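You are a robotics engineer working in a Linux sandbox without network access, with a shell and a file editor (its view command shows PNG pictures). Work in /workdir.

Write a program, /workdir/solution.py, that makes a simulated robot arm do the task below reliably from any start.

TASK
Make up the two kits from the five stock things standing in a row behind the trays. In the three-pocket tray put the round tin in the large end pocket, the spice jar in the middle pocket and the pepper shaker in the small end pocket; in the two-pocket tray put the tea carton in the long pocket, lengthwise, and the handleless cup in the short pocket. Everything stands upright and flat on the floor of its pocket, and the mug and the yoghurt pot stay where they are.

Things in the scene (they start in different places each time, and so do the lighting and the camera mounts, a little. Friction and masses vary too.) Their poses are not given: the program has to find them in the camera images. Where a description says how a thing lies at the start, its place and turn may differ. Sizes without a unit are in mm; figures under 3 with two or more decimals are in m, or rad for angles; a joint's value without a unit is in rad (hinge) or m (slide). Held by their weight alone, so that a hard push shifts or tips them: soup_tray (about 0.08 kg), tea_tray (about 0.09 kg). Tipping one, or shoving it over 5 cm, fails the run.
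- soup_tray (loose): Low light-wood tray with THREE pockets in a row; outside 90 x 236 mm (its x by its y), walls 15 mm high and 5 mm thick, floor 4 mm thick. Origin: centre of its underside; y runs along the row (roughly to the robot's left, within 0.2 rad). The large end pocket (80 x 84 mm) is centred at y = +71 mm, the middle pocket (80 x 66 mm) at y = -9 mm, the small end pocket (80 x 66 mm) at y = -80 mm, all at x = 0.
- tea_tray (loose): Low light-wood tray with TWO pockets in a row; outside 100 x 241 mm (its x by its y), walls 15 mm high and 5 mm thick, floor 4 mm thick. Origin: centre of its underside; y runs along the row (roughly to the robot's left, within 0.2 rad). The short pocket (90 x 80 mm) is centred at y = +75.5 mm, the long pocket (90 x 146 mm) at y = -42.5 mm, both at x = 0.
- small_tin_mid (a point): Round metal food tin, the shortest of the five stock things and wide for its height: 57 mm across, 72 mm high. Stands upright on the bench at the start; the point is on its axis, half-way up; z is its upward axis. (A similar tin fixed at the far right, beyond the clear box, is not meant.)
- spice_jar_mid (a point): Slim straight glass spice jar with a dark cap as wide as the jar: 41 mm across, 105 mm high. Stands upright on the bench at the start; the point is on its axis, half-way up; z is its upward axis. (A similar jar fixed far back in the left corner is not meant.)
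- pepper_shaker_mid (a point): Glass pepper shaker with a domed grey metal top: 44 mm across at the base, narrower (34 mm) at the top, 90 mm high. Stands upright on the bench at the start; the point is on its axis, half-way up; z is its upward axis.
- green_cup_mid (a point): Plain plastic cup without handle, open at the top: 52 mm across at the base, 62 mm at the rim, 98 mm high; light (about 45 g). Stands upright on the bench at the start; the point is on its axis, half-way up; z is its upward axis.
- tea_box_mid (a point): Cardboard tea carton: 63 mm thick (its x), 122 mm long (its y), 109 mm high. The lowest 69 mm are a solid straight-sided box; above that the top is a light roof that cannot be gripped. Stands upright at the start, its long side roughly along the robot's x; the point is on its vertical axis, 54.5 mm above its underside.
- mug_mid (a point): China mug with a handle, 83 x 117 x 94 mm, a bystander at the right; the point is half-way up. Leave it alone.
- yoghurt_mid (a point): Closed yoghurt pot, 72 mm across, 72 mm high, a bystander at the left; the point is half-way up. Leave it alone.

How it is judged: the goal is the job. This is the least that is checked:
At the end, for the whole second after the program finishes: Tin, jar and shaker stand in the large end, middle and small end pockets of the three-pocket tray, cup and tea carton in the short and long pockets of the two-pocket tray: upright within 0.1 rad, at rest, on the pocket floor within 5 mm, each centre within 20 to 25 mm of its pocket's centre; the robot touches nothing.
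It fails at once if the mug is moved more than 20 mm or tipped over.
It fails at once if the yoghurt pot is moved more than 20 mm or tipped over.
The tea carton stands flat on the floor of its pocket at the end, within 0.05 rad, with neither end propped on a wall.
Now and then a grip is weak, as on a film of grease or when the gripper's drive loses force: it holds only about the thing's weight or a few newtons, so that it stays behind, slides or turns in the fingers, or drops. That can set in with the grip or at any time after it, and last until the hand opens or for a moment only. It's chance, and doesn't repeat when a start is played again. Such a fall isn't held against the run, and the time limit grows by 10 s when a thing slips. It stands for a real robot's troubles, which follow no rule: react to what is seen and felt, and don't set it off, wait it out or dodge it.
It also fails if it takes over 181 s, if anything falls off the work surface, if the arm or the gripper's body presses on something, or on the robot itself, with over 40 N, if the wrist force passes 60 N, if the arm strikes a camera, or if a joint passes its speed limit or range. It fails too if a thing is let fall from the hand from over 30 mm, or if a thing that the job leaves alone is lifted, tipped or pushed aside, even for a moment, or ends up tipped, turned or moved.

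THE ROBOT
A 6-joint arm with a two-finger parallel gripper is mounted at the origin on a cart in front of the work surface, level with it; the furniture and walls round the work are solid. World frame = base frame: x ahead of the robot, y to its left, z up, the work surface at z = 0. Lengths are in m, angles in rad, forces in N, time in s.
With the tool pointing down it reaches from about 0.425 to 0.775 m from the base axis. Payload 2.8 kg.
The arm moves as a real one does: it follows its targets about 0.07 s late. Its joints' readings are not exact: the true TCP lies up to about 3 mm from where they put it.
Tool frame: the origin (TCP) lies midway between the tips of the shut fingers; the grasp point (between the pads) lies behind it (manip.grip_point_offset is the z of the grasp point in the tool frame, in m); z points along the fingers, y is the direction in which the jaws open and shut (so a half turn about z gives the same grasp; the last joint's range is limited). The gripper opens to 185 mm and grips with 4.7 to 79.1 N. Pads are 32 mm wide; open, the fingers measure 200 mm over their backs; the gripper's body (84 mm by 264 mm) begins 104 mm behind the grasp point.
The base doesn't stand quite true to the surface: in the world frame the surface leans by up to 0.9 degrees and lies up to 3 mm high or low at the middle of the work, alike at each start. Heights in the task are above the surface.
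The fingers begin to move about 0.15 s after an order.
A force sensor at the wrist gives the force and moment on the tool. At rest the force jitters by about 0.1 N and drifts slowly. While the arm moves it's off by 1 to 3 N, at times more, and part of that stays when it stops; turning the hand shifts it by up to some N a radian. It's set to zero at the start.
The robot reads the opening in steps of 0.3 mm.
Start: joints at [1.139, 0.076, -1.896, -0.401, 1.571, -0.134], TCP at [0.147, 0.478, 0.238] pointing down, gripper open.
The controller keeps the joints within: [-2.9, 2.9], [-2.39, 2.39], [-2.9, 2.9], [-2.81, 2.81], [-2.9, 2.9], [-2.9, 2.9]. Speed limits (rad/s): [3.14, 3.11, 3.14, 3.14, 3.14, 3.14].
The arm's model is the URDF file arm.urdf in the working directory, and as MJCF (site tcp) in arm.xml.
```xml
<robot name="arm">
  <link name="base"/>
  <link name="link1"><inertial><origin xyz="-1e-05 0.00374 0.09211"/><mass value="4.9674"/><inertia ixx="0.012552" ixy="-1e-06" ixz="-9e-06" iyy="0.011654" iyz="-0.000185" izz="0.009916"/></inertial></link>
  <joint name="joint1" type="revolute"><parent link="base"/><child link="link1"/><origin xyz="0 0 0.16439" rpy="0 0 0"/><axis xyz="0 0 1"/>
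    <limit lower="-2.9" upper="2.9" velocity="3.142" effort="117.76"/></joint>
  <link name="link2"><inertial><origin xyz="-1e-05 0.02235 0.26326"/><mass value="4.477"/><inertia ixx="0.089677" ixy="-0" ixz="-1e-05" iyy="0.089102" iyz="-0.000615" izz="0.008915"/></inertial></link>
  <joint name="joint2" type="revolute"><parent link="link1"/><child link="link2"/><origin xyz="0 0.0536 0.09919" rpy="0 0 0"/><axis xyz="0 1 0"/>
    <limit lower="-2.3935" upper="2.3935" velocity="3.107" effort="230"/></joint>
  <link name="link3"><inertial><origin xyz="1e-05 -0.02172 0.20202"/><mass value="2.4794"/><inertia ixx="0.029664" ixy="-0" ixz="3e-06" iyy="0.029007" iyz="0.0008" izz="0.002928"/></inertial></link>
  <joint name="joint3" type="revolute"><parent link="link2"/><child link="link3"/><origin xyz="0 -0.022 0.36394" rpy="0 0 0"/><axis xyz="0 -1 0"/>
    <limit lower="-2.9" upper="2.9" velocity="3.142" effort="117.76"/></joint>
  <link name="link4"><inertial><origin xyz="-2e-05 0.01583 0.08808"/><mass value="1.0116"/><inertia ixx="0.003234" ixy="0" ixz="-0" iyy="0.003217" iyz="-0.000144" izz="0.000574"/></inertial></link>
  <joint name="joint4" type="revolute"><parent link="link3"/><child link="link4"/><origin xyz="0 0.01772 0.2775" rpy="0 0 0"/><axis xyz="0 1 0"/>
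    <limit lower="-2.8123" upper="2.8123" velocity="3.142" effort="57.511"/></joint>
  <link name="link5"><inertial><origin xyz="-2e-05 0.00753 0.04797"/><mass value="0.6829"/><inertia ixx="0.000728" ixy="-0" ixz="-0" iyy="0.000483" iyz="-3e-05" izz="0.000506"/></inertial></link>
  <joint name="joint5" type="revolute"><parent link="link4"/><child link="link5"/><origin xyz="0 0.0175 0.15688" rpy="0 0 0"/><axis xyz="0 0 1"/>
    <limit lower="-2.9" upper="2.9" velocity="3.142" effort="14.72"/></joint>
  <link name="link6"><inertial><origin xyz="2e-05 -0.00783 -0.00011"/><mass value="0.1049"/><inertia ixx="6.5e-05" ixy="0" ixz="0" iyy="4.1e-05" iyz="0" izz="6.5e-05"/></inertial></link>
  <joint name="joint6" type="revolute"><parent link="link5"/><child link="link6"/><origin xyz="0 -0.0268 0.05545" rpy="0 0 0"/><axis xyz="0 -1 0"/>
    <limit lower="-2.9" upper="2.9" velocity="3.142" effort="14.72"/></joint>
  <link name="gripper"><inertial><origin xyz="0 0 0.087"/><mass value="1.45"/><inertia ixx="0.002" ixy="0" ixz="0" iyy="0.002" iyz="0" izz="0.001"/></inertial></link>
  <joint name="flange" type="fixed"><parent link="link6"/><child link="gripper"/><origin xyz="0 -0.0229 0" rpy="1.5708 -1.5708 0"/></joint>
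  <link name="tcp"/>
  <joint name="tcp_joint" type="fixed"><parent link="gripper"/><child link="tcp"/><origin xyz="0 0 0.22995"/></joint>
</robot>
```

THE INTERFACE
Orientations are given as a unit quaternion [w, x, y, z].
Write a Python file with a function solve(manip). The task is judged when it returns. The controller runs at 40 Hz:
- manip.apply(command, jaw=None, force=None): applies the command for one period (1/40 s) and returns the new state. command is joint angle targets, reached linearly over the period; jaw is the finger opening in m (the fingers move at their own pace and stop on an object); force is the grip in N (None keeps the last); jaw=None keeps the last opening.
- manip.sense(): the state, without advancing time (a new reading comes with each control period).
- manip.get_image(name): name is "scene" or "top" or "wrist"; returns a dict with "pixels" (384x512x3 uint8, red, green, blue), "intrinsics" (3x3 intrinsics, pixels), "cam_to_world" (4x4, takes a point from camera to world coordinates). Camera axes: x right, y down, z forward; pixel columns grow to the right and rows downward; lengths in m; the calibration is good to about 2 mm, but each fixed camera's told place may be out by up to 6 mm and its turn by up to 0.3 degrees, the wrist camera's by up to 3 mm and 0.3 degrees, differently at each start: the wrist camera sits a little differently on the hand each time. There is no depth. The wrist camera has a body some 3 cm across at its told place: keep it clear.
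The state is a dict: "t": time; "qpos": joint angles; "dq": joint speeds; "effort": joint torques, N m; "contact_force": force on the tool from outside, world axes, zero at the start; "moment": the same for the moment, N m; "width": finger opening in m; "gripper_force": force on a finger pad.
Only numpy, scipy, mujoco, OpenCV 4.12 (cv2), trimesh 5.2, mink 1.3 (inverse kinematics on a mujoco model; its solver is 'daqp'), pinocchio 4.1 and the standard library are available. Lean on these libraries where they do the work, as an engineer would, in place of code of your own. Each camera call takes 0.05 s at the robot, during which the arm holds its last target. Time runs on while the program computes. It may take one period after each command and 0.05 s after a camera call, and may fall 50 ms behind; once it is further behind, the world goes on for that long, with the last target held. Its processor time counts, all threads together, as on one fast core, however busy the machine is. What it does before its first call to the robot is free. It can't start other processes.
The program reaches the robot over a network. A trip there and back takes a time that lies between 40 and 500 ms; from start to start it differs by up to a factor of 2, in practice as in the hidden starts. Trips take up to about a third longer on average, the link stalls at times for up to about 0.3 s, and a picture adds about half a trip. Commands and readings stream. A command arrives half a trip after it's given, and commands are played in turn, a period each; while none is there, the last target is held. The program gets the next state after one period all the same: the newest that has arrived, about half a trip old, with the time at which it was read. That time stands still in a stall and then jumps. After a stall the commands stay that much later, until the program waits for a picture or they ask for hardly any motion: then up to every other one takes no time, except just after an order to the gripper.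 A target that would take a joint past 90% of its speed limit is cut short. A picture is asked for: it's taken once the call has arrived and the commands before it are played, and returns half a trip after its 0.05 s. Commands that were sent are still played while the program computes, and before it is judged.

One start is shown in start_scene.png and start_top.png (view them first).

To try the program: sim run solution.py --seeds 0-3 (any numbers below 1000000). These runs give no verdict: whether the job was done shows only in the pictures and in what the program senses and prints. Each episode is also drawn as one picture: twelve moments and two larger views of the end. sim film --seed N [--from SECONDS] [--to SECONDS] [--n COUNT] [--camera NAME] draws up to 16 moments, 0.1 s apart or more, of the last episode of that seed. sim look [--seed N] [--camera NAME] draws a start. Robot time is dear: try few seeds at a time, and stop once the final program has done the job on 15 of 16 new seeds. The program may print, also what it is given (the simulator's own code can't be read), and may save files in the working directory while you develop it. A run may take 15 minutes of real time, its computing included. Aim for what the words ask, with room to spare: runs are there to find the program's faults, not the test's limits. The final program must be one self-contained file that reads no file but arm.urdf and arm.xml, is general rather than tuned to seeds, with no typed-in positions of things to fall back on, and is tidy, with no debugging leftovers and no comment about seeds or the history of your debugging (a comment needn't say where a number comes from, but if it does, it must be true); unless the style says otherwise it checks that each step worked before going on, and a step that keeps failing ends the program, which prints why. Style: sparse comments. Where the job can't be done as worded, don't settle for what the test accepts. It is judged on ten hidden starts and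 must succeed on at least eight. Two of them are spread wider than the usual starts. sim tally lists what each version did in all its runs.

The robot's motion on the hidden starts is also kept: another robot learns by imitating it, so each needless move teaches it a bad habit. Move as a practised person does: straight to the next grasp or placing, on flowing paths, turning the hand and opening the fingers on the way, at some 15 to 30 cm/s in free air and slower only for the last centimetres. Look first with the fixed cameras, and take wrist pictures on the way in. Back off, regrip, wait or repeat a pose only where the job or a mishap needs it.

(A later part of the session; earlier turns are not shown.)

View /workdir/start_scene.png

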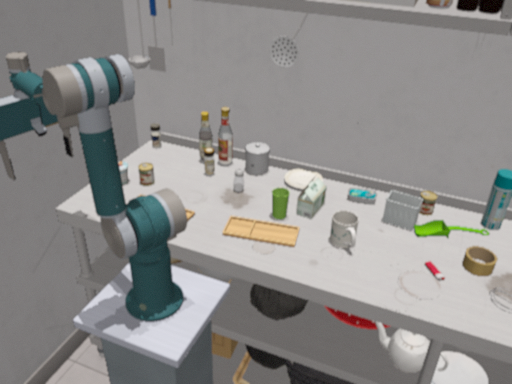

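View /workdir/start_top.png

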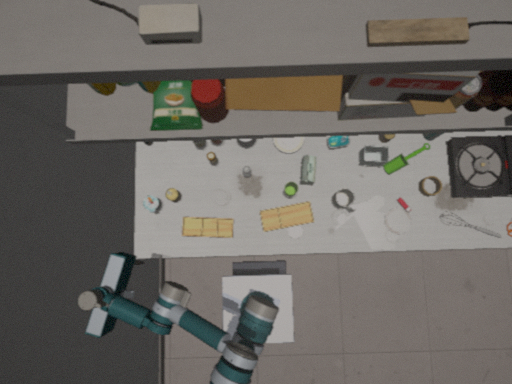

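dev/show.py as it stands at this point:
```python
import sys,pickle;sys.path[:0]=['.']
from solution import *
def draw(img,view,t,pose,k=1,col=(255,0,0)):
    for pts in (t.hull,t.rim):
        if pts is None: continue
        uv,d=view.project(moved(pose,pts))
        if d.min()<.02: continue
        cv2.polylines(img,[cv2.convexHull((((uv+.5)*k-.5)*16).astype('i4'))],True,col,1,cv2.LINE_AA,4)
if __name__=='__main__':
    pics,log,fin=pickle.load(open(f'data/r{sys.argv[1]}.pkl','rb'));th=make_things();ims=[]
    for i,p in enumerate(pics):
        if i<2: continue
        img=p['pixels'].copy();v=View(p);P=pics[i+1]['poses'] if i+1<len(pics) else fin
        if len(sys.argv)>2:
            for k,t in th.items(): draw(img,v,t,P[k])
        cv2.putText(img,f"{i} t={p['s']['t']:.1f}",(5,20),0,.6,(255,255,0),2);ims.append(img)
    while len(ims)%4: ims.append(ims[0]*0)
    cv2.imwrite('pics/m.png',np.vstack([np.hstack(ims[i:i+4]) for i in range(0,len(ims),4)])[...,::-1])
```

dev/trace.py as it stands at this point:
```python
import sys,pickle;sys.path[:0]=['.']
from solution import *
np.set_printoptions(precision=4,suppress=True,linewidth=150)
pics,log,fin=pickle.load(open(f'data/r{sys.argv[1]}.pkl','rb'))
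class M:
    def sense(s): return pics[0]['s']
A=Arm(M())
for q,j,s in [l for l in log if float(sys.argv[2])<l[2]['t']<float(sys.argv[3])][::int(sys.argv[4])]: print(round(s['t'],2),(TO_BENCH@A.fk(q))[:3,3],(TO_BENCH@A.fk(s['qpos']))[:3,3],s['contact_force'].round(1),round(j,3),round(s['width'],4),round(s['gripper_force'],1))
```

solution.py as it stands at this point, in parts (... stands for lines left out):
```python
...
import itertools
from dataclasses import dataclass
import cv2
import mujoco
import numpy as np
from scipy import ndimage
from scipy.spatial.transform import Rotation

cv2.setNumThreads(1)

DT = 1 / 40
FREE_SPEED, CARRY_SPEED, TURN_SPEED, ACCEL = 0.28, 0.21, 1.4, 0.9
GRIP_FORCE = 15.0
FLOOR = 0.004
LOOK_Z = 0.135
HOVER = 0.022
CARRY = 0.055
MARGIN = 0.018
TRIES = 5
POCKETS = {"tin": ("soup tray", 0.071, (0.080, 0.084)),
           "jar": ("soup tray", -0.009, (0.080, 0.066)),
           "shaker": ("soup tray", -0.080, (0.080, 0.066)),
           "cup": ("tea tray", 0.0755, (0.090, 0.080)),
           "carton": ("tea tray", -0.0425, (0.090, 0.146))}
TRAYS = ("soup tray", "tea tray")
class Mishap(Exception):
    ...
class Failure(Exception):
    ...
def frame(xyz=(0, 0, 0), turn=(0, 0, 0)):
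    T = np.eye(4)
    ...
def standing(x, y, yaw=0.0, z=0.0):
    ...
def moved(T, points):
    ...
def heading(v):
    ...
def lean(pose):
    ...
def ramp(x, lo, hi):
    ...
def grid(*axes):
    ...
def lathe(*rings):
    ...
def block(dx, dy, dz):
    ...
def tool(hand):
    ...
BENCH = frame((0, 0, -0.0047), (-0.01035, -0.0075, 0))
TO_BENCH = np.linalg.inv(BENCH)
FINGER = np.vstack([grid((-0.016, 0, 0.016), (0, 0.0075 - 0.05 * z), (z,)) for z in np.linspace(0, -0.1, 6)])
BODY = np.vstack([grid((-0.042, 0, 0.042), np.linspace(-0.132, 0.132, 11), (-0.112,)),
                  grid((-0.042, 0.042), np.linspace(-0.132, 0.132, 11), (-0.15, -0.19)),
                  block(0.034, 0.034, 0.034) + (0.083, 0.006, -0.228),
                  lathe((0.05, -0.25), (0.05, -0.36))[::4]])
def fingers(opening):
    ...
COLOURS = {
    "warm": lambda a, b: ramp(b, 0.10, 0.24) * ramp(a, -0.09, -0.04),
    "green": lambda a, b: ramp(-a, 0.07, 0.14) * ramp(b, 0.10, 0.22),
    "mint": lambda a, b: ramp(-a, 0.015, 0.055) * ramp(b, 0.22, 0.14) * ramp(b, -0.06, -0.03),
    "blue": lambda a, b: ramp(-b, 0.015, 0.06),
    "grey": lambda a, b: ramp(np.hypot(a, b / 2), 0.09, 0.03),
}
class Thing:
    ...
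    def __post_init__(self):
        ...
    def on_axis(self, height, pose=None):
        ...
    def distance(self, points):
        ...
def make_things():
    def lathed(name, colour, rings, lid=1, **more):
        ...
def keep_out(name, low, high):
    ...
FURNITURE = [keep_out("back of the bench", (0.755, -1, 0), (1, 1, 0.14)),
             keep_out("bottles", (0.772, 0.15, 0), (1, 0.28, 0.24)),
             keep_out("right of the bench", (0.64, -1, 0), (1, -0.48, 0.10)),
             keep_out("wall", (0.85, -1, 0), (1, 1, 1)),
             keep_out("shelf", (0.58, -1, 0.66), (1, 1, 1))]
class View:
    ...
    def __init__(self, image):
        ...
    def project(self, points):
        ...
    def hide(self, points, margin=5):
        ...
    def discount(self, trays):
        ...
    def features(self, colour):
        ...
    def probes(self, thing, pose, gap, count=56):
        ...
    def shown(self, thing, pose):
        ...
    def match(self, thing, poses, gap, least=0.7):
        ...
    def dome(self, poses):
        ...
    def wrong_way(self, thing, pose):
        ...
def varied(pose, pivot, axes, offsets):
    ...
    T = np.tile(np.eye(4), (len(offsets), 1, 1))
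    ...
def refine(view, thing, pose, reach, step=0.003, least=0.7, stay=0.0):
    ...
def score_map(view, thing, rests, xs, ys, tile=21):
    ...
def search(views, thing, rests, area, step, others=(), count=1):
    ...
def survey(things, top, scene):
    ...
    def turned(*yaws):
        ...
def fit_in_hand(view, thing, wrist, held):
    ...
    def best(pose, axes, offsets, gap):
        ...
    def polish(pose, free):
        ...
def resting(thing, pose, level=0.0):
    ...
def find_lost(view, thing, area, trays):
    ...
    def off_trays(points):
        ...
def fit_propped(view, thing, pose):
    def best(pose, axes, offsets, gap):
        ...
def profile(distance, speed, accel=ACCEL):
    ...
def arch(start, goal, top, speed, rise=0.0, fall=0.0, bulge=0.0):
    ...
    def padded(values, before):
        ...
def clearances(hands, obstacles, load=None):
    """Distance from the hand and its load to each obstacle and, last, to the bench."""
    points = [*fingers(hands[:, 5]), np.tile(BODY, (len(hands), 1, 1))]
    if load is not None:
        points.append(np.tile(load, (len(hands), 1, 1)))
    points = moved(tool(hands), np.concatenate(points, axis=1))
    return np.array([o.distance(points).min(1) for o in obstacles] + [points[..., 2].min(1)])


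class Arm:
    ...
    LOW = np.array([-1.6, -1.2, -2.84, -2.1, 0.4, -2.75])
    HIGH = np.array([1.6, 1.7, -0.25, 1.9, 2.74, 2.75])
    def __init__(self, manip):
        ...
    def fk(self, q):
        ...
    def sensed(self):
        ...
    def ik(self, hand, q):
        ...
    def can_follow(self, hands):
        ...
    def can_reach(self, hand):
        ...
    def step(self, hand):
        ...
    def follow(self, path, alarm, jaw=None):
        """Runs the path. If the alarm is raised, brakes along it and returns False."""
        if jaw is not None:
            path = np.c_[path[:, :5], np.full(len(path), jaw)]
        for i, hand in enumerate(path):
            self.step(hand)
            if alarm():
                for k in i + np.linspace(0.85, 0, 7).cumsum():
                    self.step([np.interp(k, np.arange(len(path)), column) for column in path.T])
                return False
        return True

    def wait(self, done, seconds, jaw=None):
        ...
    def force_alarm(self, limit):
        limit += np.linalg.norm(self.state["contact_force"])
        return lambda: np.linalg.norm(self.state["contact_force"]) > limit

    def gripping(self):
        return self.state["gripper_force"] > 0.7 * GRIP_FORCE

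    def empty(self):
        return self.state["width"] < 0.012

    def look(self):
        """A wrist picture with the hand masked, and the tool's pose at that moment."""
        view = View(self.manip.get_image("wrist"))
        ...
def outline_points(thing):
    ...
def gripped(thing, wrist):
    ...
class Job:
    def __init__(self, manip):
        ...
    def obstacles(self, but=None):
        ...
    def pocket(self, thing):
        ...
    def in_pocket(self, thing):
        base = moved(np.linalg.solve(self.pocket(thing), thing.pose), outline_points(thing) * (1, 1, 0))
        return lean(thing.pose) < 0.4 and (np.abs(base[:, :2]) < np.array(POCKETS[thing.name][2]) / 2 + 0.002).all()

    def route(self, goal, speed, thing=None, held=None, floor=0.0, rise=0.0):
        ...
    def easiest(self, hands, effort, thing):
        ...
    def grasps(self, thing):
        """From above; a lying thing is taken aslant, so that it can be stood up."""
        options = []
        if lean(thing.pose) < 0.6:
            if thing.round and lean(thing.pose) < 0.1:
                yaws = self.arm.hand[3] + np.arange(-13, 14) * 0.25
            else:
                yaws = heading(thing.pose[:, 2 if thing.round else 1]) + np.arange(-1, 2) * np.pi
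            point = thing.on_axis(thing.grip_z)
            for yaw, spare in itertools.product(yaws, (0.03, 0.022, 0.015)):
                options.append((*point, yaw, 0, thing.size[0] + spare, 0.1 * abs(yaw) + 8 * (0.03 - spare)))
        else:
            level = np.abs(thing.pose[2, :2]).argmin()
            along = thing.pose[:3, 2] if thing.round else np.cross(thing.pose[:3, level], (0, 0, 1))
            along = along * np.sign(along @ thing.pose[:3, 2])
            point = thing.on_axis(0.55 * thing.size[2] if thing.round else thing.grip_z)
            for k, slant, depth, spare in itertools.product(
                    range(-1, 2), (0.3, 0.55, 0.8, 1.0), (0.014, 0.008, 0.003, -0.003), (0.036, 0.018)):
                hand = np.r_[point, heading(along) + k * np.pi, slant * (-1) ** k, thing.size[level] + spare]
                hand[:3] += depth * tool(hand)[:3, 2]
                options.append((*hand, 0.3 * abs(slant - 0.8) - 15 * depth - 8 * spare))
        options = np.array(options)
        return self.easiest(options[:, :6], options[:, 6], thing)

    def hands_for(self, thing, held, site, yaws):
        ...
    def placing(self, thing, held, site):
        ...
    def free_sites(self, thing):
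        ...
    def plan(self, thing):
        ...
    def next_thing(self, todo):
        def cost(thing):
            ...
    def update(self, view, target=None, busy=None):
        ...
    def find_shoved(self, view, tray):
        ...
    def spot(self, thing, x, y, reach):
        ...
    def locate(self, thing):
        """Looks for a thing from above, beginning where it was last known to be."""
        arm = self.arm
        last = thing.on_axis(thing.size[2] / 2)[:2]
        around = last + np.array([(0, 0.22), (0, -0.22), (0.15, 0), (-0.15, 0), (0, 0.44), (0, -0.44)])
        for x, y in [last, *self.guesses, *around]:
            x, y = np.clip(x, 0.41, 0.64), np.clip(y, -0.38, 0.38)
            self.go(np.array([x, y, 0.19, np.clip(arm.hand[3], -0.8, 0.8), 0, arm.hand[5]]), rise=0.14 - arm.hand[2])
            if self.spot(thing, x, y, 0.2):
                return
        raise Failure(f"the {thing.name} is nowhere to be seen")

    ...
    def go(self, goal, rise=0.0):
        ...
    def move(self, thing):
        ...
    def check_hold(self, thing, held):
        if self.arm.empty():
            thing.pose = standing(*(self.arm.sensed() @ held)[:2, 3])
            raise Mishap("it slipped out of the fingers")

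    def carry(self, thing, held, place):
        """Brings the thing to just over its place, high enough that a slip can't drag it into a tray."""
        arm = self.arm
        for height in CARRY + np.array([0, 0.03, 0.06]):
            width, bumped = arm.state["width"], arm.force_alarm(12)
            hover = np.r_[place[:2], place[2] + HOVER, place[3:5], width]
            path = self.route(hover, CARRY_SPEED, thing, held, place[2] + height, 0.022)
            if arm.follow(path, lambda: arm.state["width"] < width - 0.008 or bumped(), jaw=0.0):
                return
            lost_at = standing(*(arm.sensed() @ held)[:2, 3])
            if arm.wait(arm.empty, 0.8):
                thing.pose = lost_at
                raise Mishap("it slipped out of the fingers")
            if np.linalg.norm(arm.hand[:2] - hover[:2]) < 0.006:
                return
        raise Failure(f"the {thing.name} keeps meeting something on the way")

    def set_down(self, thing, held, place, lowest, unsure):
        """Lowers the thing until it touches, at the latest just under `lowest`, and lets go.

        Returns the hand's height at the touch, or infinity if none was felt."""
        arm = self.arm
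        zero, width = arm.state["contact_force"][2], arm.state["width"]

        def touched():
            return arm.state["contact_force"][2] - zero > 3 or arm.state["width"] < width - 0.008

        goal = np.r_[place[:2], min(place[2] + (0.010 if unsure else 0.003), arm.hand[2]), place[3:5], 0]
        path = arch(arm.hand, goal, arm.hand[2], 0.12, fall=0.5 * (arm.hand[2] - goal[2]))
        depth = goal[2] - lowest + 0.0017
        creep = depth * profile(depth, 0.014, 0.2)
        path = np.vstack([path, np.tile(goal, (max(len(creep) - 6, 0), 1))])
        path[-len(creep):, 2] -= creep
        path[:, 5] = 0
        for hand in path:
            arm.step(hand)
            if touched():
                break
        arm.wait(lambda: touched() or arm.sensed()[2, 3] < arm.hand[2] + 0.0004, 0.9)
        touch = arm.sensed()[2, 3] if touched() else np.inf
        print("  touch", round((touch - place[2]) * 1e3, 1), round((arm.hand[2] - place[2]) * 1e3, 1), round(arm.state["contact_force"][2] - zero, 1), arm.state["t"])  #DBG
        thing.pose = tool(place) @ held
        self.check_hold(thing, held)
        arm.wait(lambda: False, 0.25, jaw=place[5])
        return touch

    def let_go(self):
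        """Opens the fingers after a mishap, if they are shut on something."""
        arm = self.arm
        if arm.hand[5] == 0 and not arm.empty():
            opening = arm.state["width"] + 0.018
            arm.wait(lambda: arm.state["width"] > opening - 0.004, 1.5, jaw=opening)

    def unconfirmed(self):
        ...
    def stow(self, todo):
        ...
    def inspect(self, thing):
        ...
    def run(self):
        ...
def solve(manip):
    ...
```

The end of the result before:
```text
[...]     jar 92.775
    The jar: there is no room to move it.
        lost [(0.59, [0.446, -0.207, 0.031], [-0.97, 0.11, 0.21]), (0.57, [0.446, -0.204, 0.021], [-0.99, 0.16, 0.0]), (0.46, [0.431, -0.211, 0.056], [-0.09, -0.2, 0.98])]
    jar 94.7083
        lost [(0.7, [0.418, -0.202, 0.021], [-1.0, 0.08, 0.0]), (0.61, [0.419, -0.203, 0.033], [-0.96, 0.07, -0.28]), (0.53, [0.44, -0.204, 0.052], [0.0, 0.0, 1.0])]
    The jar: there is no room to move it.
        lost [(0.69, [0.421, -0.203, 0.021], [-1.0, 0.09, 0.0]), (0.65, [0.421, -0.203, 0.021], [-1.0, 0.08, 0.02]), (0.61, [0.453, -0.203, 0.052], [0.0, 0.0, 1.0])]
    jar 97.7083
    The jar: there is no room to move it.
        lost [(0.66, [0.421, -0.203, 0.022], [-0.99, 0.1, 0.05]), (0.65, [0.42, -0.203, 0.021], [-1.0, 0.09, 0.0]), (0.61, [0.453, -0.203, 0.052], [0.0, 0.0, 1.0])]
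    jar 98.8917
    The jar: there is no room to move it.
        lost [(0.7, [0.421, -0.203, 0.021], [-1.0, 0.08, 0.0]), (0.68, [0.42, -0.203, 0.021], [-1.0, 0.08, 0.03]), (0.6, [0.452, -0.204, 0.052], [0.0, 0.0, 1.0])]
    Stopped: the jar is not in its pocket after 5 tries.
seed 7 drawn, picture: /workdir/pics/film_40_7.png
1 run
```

```bash
cd /workdir; python dev/show.py 7 o; python - <<'E'
import cv2,pickle,numpy as np
i=cv2.imread('pics/m.png');print(i.shape);h=i.shape[0]//384//2*384
cv2.imwrite('pics/a.png',i[:h]);cv2.imwrite('pics/m.png',i[h:])
pics,log,fin=pickle.load(open('data/r7.pkl','rb'))
print([(round(l[2]['t'],1),l[2]['contact_force'].round().tolist()) for l in log if np.linalg.norm(l[2]['contact_force'])>20][::3])
E
```

View /workdir/pics/a.png

View /workdir/pics/m.png

```text
(3456, 2048, 3)
[(6.8, [-3.0, 1.0, 22.0]), (6.9, [-3.0, 1.0, 22.0]), (7.0, [-3.0, 0.0, 21.0]), (7.7, [-4.0, -4.0, 21.0]), (7.8, [-6.0, -5.0, 28.0]), (7.9, [-7.0, -5.0, 33.0]), (8.0, [-8.0, -6.0, 37.0]), (8.0, [-7.0, -7.0, 38.0]), (8.1, [-7.0, -7.0, 37.0]), (16.2, [-6.0, -1.0, 27.0]), (16.3, [-7.0, -0.0, 29.0]), (32.6, [-6.0, 3.0, 25.0]), (32.7, [-7.0, 3.0, 28.0]), (32.8, [-7.0, 3.0, 28.0]), (53.6, [4.0, -7.0, 45.0]), (53.7, [3.0, -2.0, 55.0]), (53.8, [6.0, 3.0, 27.0]), (53.9, [6.0, 0.0, 29.0]), (54.0, [5.0, 1.0, 29.0]), (54.0, [5.0, 1.0, 28.0]), (54.1, [6.0, -0.0, 25.0])]
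```

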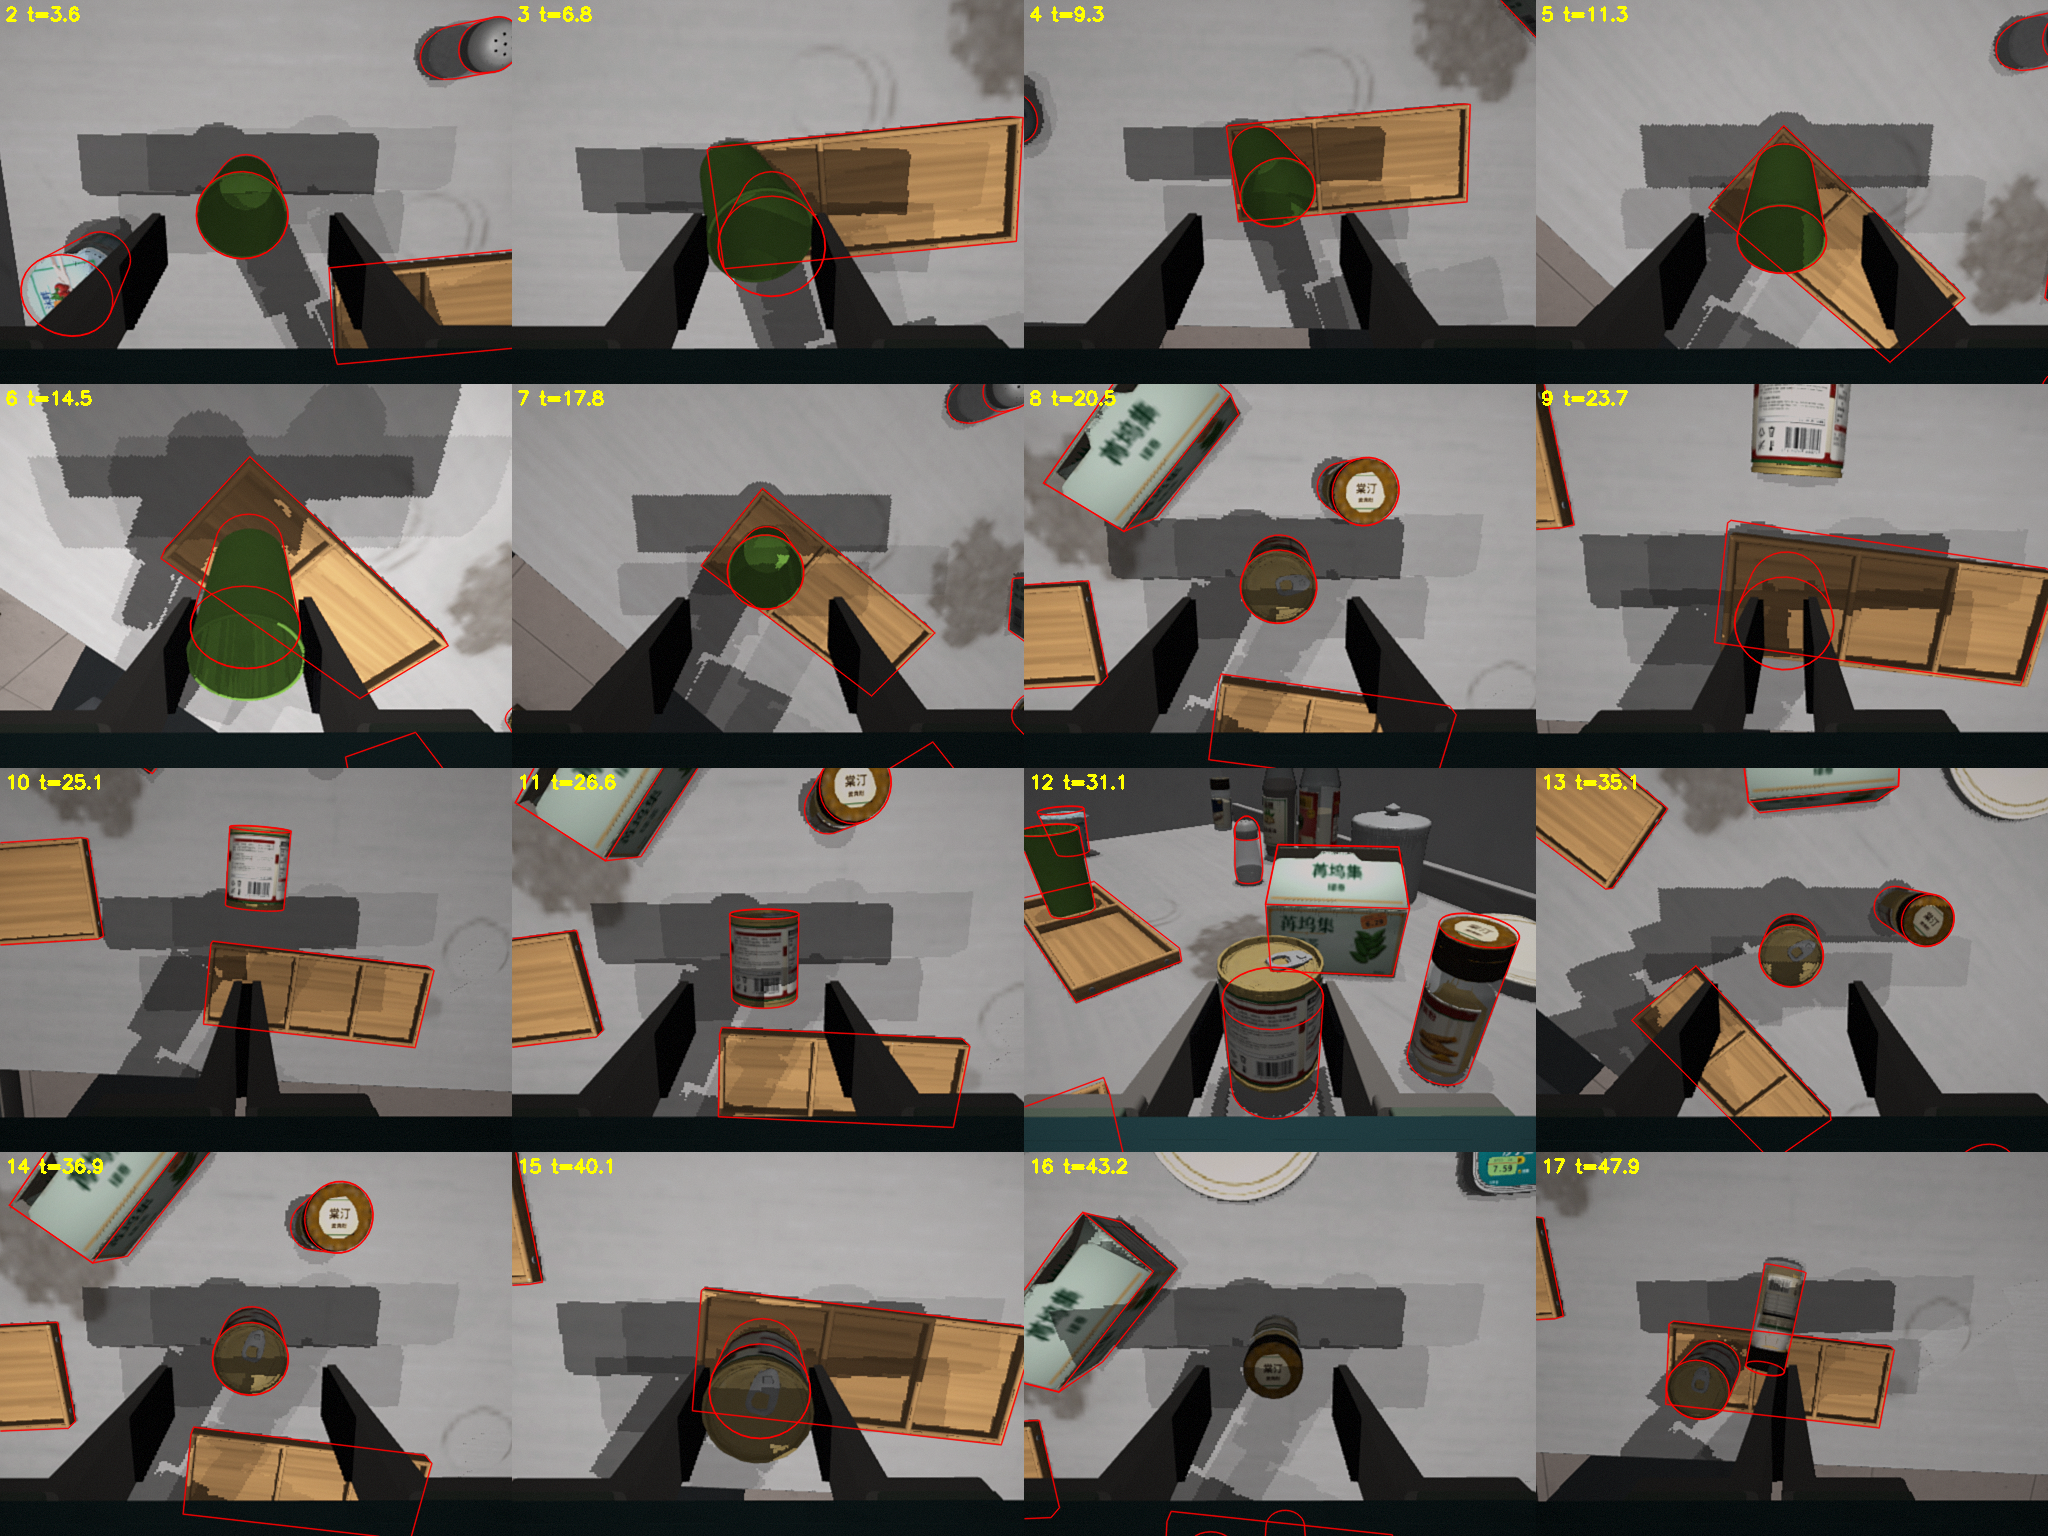

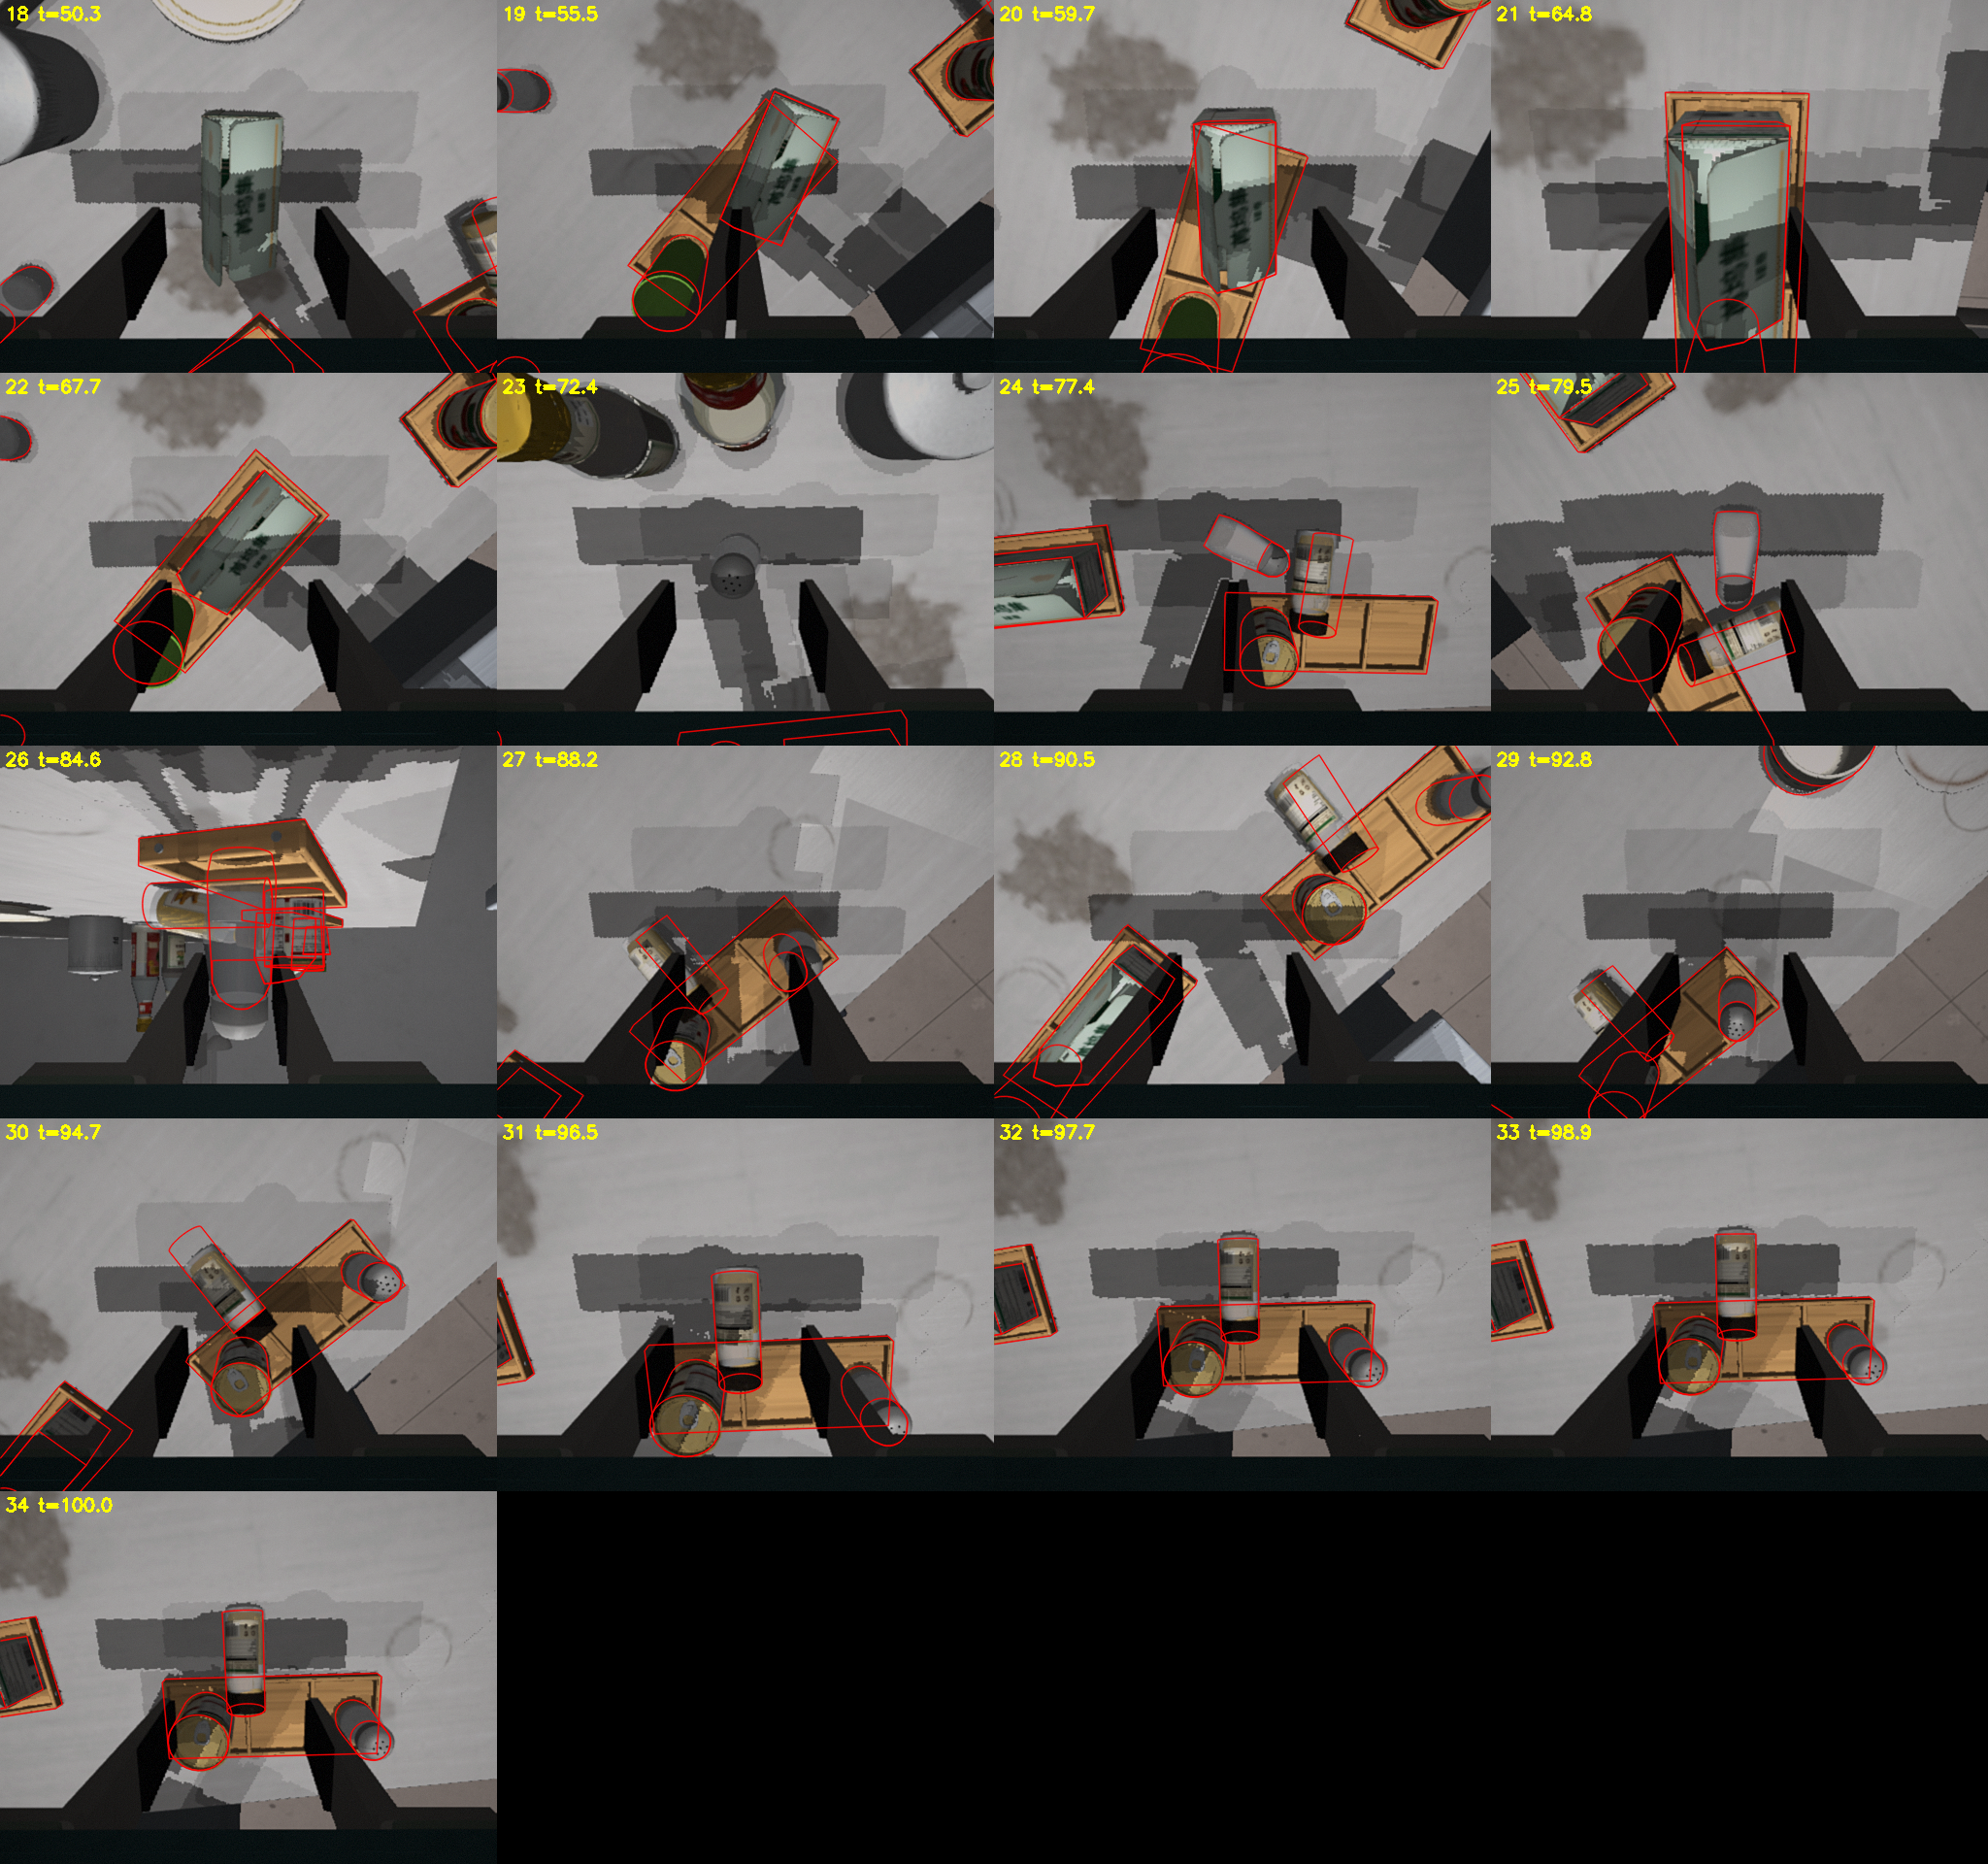

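```bash
cd /workdir; export OMP_NUM_THREADS=1; python - <<'E'
s=open('solution.py').read()
def rep(a,b):
    global s
    assert s.count(a)==1,(s.count(a),a)
    s=s.replace(a,b)
rep("GRIP_FORCE = 15.0","GRIP_FORCE = 13.0")
rep('''    points = [*fingers(hands[:, 5]), np.tile(BODY, (len(hands), 1, 1))]''','''    points = [np.tile(BODY, (len(hands), 1, 1)), *fingers(hands[:, 5])]''')
rep('''    return np.array([o.distance(points).min(1) for o in obstacles] + [points[..., 2].min(1)])''','''    bench = np.minimum(points[..., 2].min(1), points[:, :len(BODY), 2].min(1) - 0.018)
    return np.array([o.distance(points).min(1) for o in obstacles] + [bench])''')
a=s.index("            point = thing.on_axis(0.55 *");b=s.index("        options = np.array(options)\n        return self.easiest")
s=s[:a]+'''            best = 0.55 * thing.size[2] if thing.round else thing.grip_z
            for k, slant, height, depth, spare in itertools.product(
                    range(-1, 2), (0.1, 0.3, 0.55, 0.8, 1.0), best - np.array([0, 0.014, 0.028, -0.014]),
                    (0.014, 0.008, 0.003), (0.032, 0.014)):
                hand = np.r_[thing.on_axis(height), heading(along) + k * np.pi, slant * (-1) ** k, thing.size[level] + spare]
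                hand[:3] += depth * tool(hand)[:3, 2]
                options.append((*hand, 0.4 * abs(slant - 0.8) + 12 * abs(height - best) - 15 * depth - 12 * spare))
'''+s[b:]
rep('''        return lean(thing.pose) < 0.4 and (np.abs(base[:, :2]) < np.array(POCKETS[thing.name][2]) / 2 + 0.002).all()''',
'''        play = (np.array(POCKETS[thing.name][2]) / 2 - np.abs(base[:, :2])).min()
        return lean(thing.pose) < 0.3 and play > (0.001 if lean(thing.pose) < 0.05 else 0.004)''')
a=s.index("        around = last +");b=s.index("            if self.spot(thing, x, y, 0.2)")
s=s[:a]+'''        around = last + np.array([(0.05, 0.12), (0.05, -0.12), (-0.1, 0), (0.15, 0.3), (0.15, -0.3), (-0.1, 0.3), (-0.1, -0.3)])
        for x, y in [last, *self.guesses, *around]:
            yaw = np.clip(arm.hand[3], -0.8, 0.8)
            over = np.clip((x - 0.03 * np.cos(yaw), y - 0.03 * np.sin(yaw)), (0.3, -0.42), (0.64, 0.42))
            over *= np.clip(np.hypot(*over), 0.38, 0.7) / np.hypot(*over)
            self.go(np.r_[over, 0.19, yaw, 0, arm.hand[5]], rise=0.14 - arm.hand[2])
'''+s[b:]
a=s.index("            if arm.follow(path, lambda: arm.state");b=s.index("        raise Failure(f\"the {thing.name} keeps")
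s=s[:a]+'''            if arm.follow(path, lambda: arm.lost_hold(width) or bumped(), jaw=0.0):
                return
            lost_at = standing(*(arm.sensed() @ held)[:2, 3])
            arm.follow(arch(arm.hand, arm.hand + (0, 0, 0.015, 0, 0, 0), arm.hand[2] + 0.015, FREE_SPEED), arm.empty)
            if arm.wait(arm.empty, 0.5):
                thing.pose = lost_at
                raise Mishap("it slipped out of the fingers")
            if np.linalg.norm(arm.hand[:2] - hover[:2]) < 0.006:
                return
'''+s[b:]
rep('''    def empty(self):''','''    def lost_hold(self, width):
        return self.state["width"] < width - (0.002 if self.state["gripper_force"] < 1 else 0.008)

    def empty(self):''')
rep('''zero > 3 or arm.state["width"] < width - 0.008''','''zero > 3 or arm.lost_hold(width)''')
rep('''        zero, width = arm.state["contact_force"][2], arm.state["width"]''','''        zero, width = min(arm.state["contact_force"][2], 4), arm.state["width"]''')
rep("profile(depth, 0.014, 0.2)","profile(depth, 0.009 if unsure else 0.014, 0.2)")
rep('''        arm.wait(lambda: False, 0.25, jaw=place[5])''','''        if touched():
            arm.hand[2] = np.clip(touch - 0.001, arm.hand[2], arm.hand[2] + 0.004)
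        arm.wait(lambda: False, 0.25, jaw=place[5])''')
rep("np.linspace(0.85, 0, 7)","np.linspace(0.8, 0, 5)")
rep('''        if self.empty''','''        if self.empty''') if 0 else None
rep('''        if self.arm.empty():
            thing.pose = standing''','''        if self.arm.state["width"] < 0.6 * thing.size[0]:
            thing.pose = standing''')
rep('''        if arm.hand[5] == 0 and not arm.empty():''','''        if arm.hand[5] == 0 and arm.state["width"] > 0.025:''')
open('solution.py','w').write(s)
E
cat > dev/t7.py <<'E'
import sys,pickle,time;sys.path[:0]=['.']
from solution import *
np.set_printoptions(precision=3,suppress=True,linewidth=150)
pics,log,fin=pickle.load(open(f'data/r{sys.argv[1]}.pkl','rb'));i=int(sys.argv[2])
class M:
    def sense(s): return pics[i]['s']
J=Job(M())
for k,t in J.things.items(): t.pose=pics[i+1]['poses'][k] if i+1<len(pics) else fin[k]
t=J.things[sys.argv[3]];t0=time.time()
for c,g in list(J.grasps(t))[:12]: print(round(c,2),g)
print(time.time()-t0);t0=time.time()
try: print(J.plan(t))
except Mishap as m: print(m)
print(time.time()-t0)
E
python dev/t7.py 7 33 jar;python dev/t7.py 7 17 jar
```

```text
-0.11 [ 0.431 -0.204  0.008 -0.097 -0.1    0.073]
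-0.06 [ 0.43  -0.204  0.014 -0.097 -0.1    0.073]
0.02 [ 0.445 -0.205  0.007 -0.097 -0.1    0.073]
0.02 [ 0.43  -0.204  0.019 -0.097 -0.1    0.073]
0.1 [ 0.431 -0.204  0.008 -0.097 -0.1    0.055]
0.11 [ 0.444 -0.205  0.013 -0.097 -0.1    0.073]
0.16 [ 0.43  -0.204  0.014 -0.097 -0.1    0.055]
0.19 [ 0.416 -0.203  0.019 -0.097 -0.1    0.073]
0.19 [ 0.444 -0.205  0.018 -0.097 -0.1    0.073]
0.24 [ 0.43  -0.204  0.019 -0.097 -0.1    0.055]
0.24 [ 0.445 -0.205  0.007 -0.097 -0.1    0.055]
0.33 [ 0.444 -0.205  0.013 -0.097 -0.1    0.055]
0.07497453689575195
there is no room to move it
0.09551715850830078
0.03 [ 0.427 -0.22   0.007 -0.162 -0.1    0.073]
0.03 [ 0.441 -0.222  0.007 -0.162 -0.1    0.073]
0.12 [ 0.44  -0.222  0.013 -0.162 -0.1    0.073]
0.14 [ 0.426 -0.219  0.013 -0.162 -0.1    0.073]
0.2 [ 0.44  -0.222  0.018 -0.162 -0.1    0.073]
0.22 [ 0.427 -0.22   0.007 -0.162 -0.1    0.055]
0.23 [ 0.426 -0.219  0.018 -0.162 -0.1    0.073]
0.25 [ 0.441 -0.222  0.007 -0.162 -0.1    0.055]
0.33 [ 0.426 -0.219  0.013 -0.162 -0.1    0.055]
0.34 [ 0.44  -0.222  0.013 -0.162 -0.1    0.055]
0.42 [ 0.44  -0.222  0.018 -0.162 -0.1    0.055]
0.42 [ 0.426 -0.219  0.018 -0.162 -0.1    0.055]
0.07074475288391113
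there is no room to move it
0.09023022651672363
```

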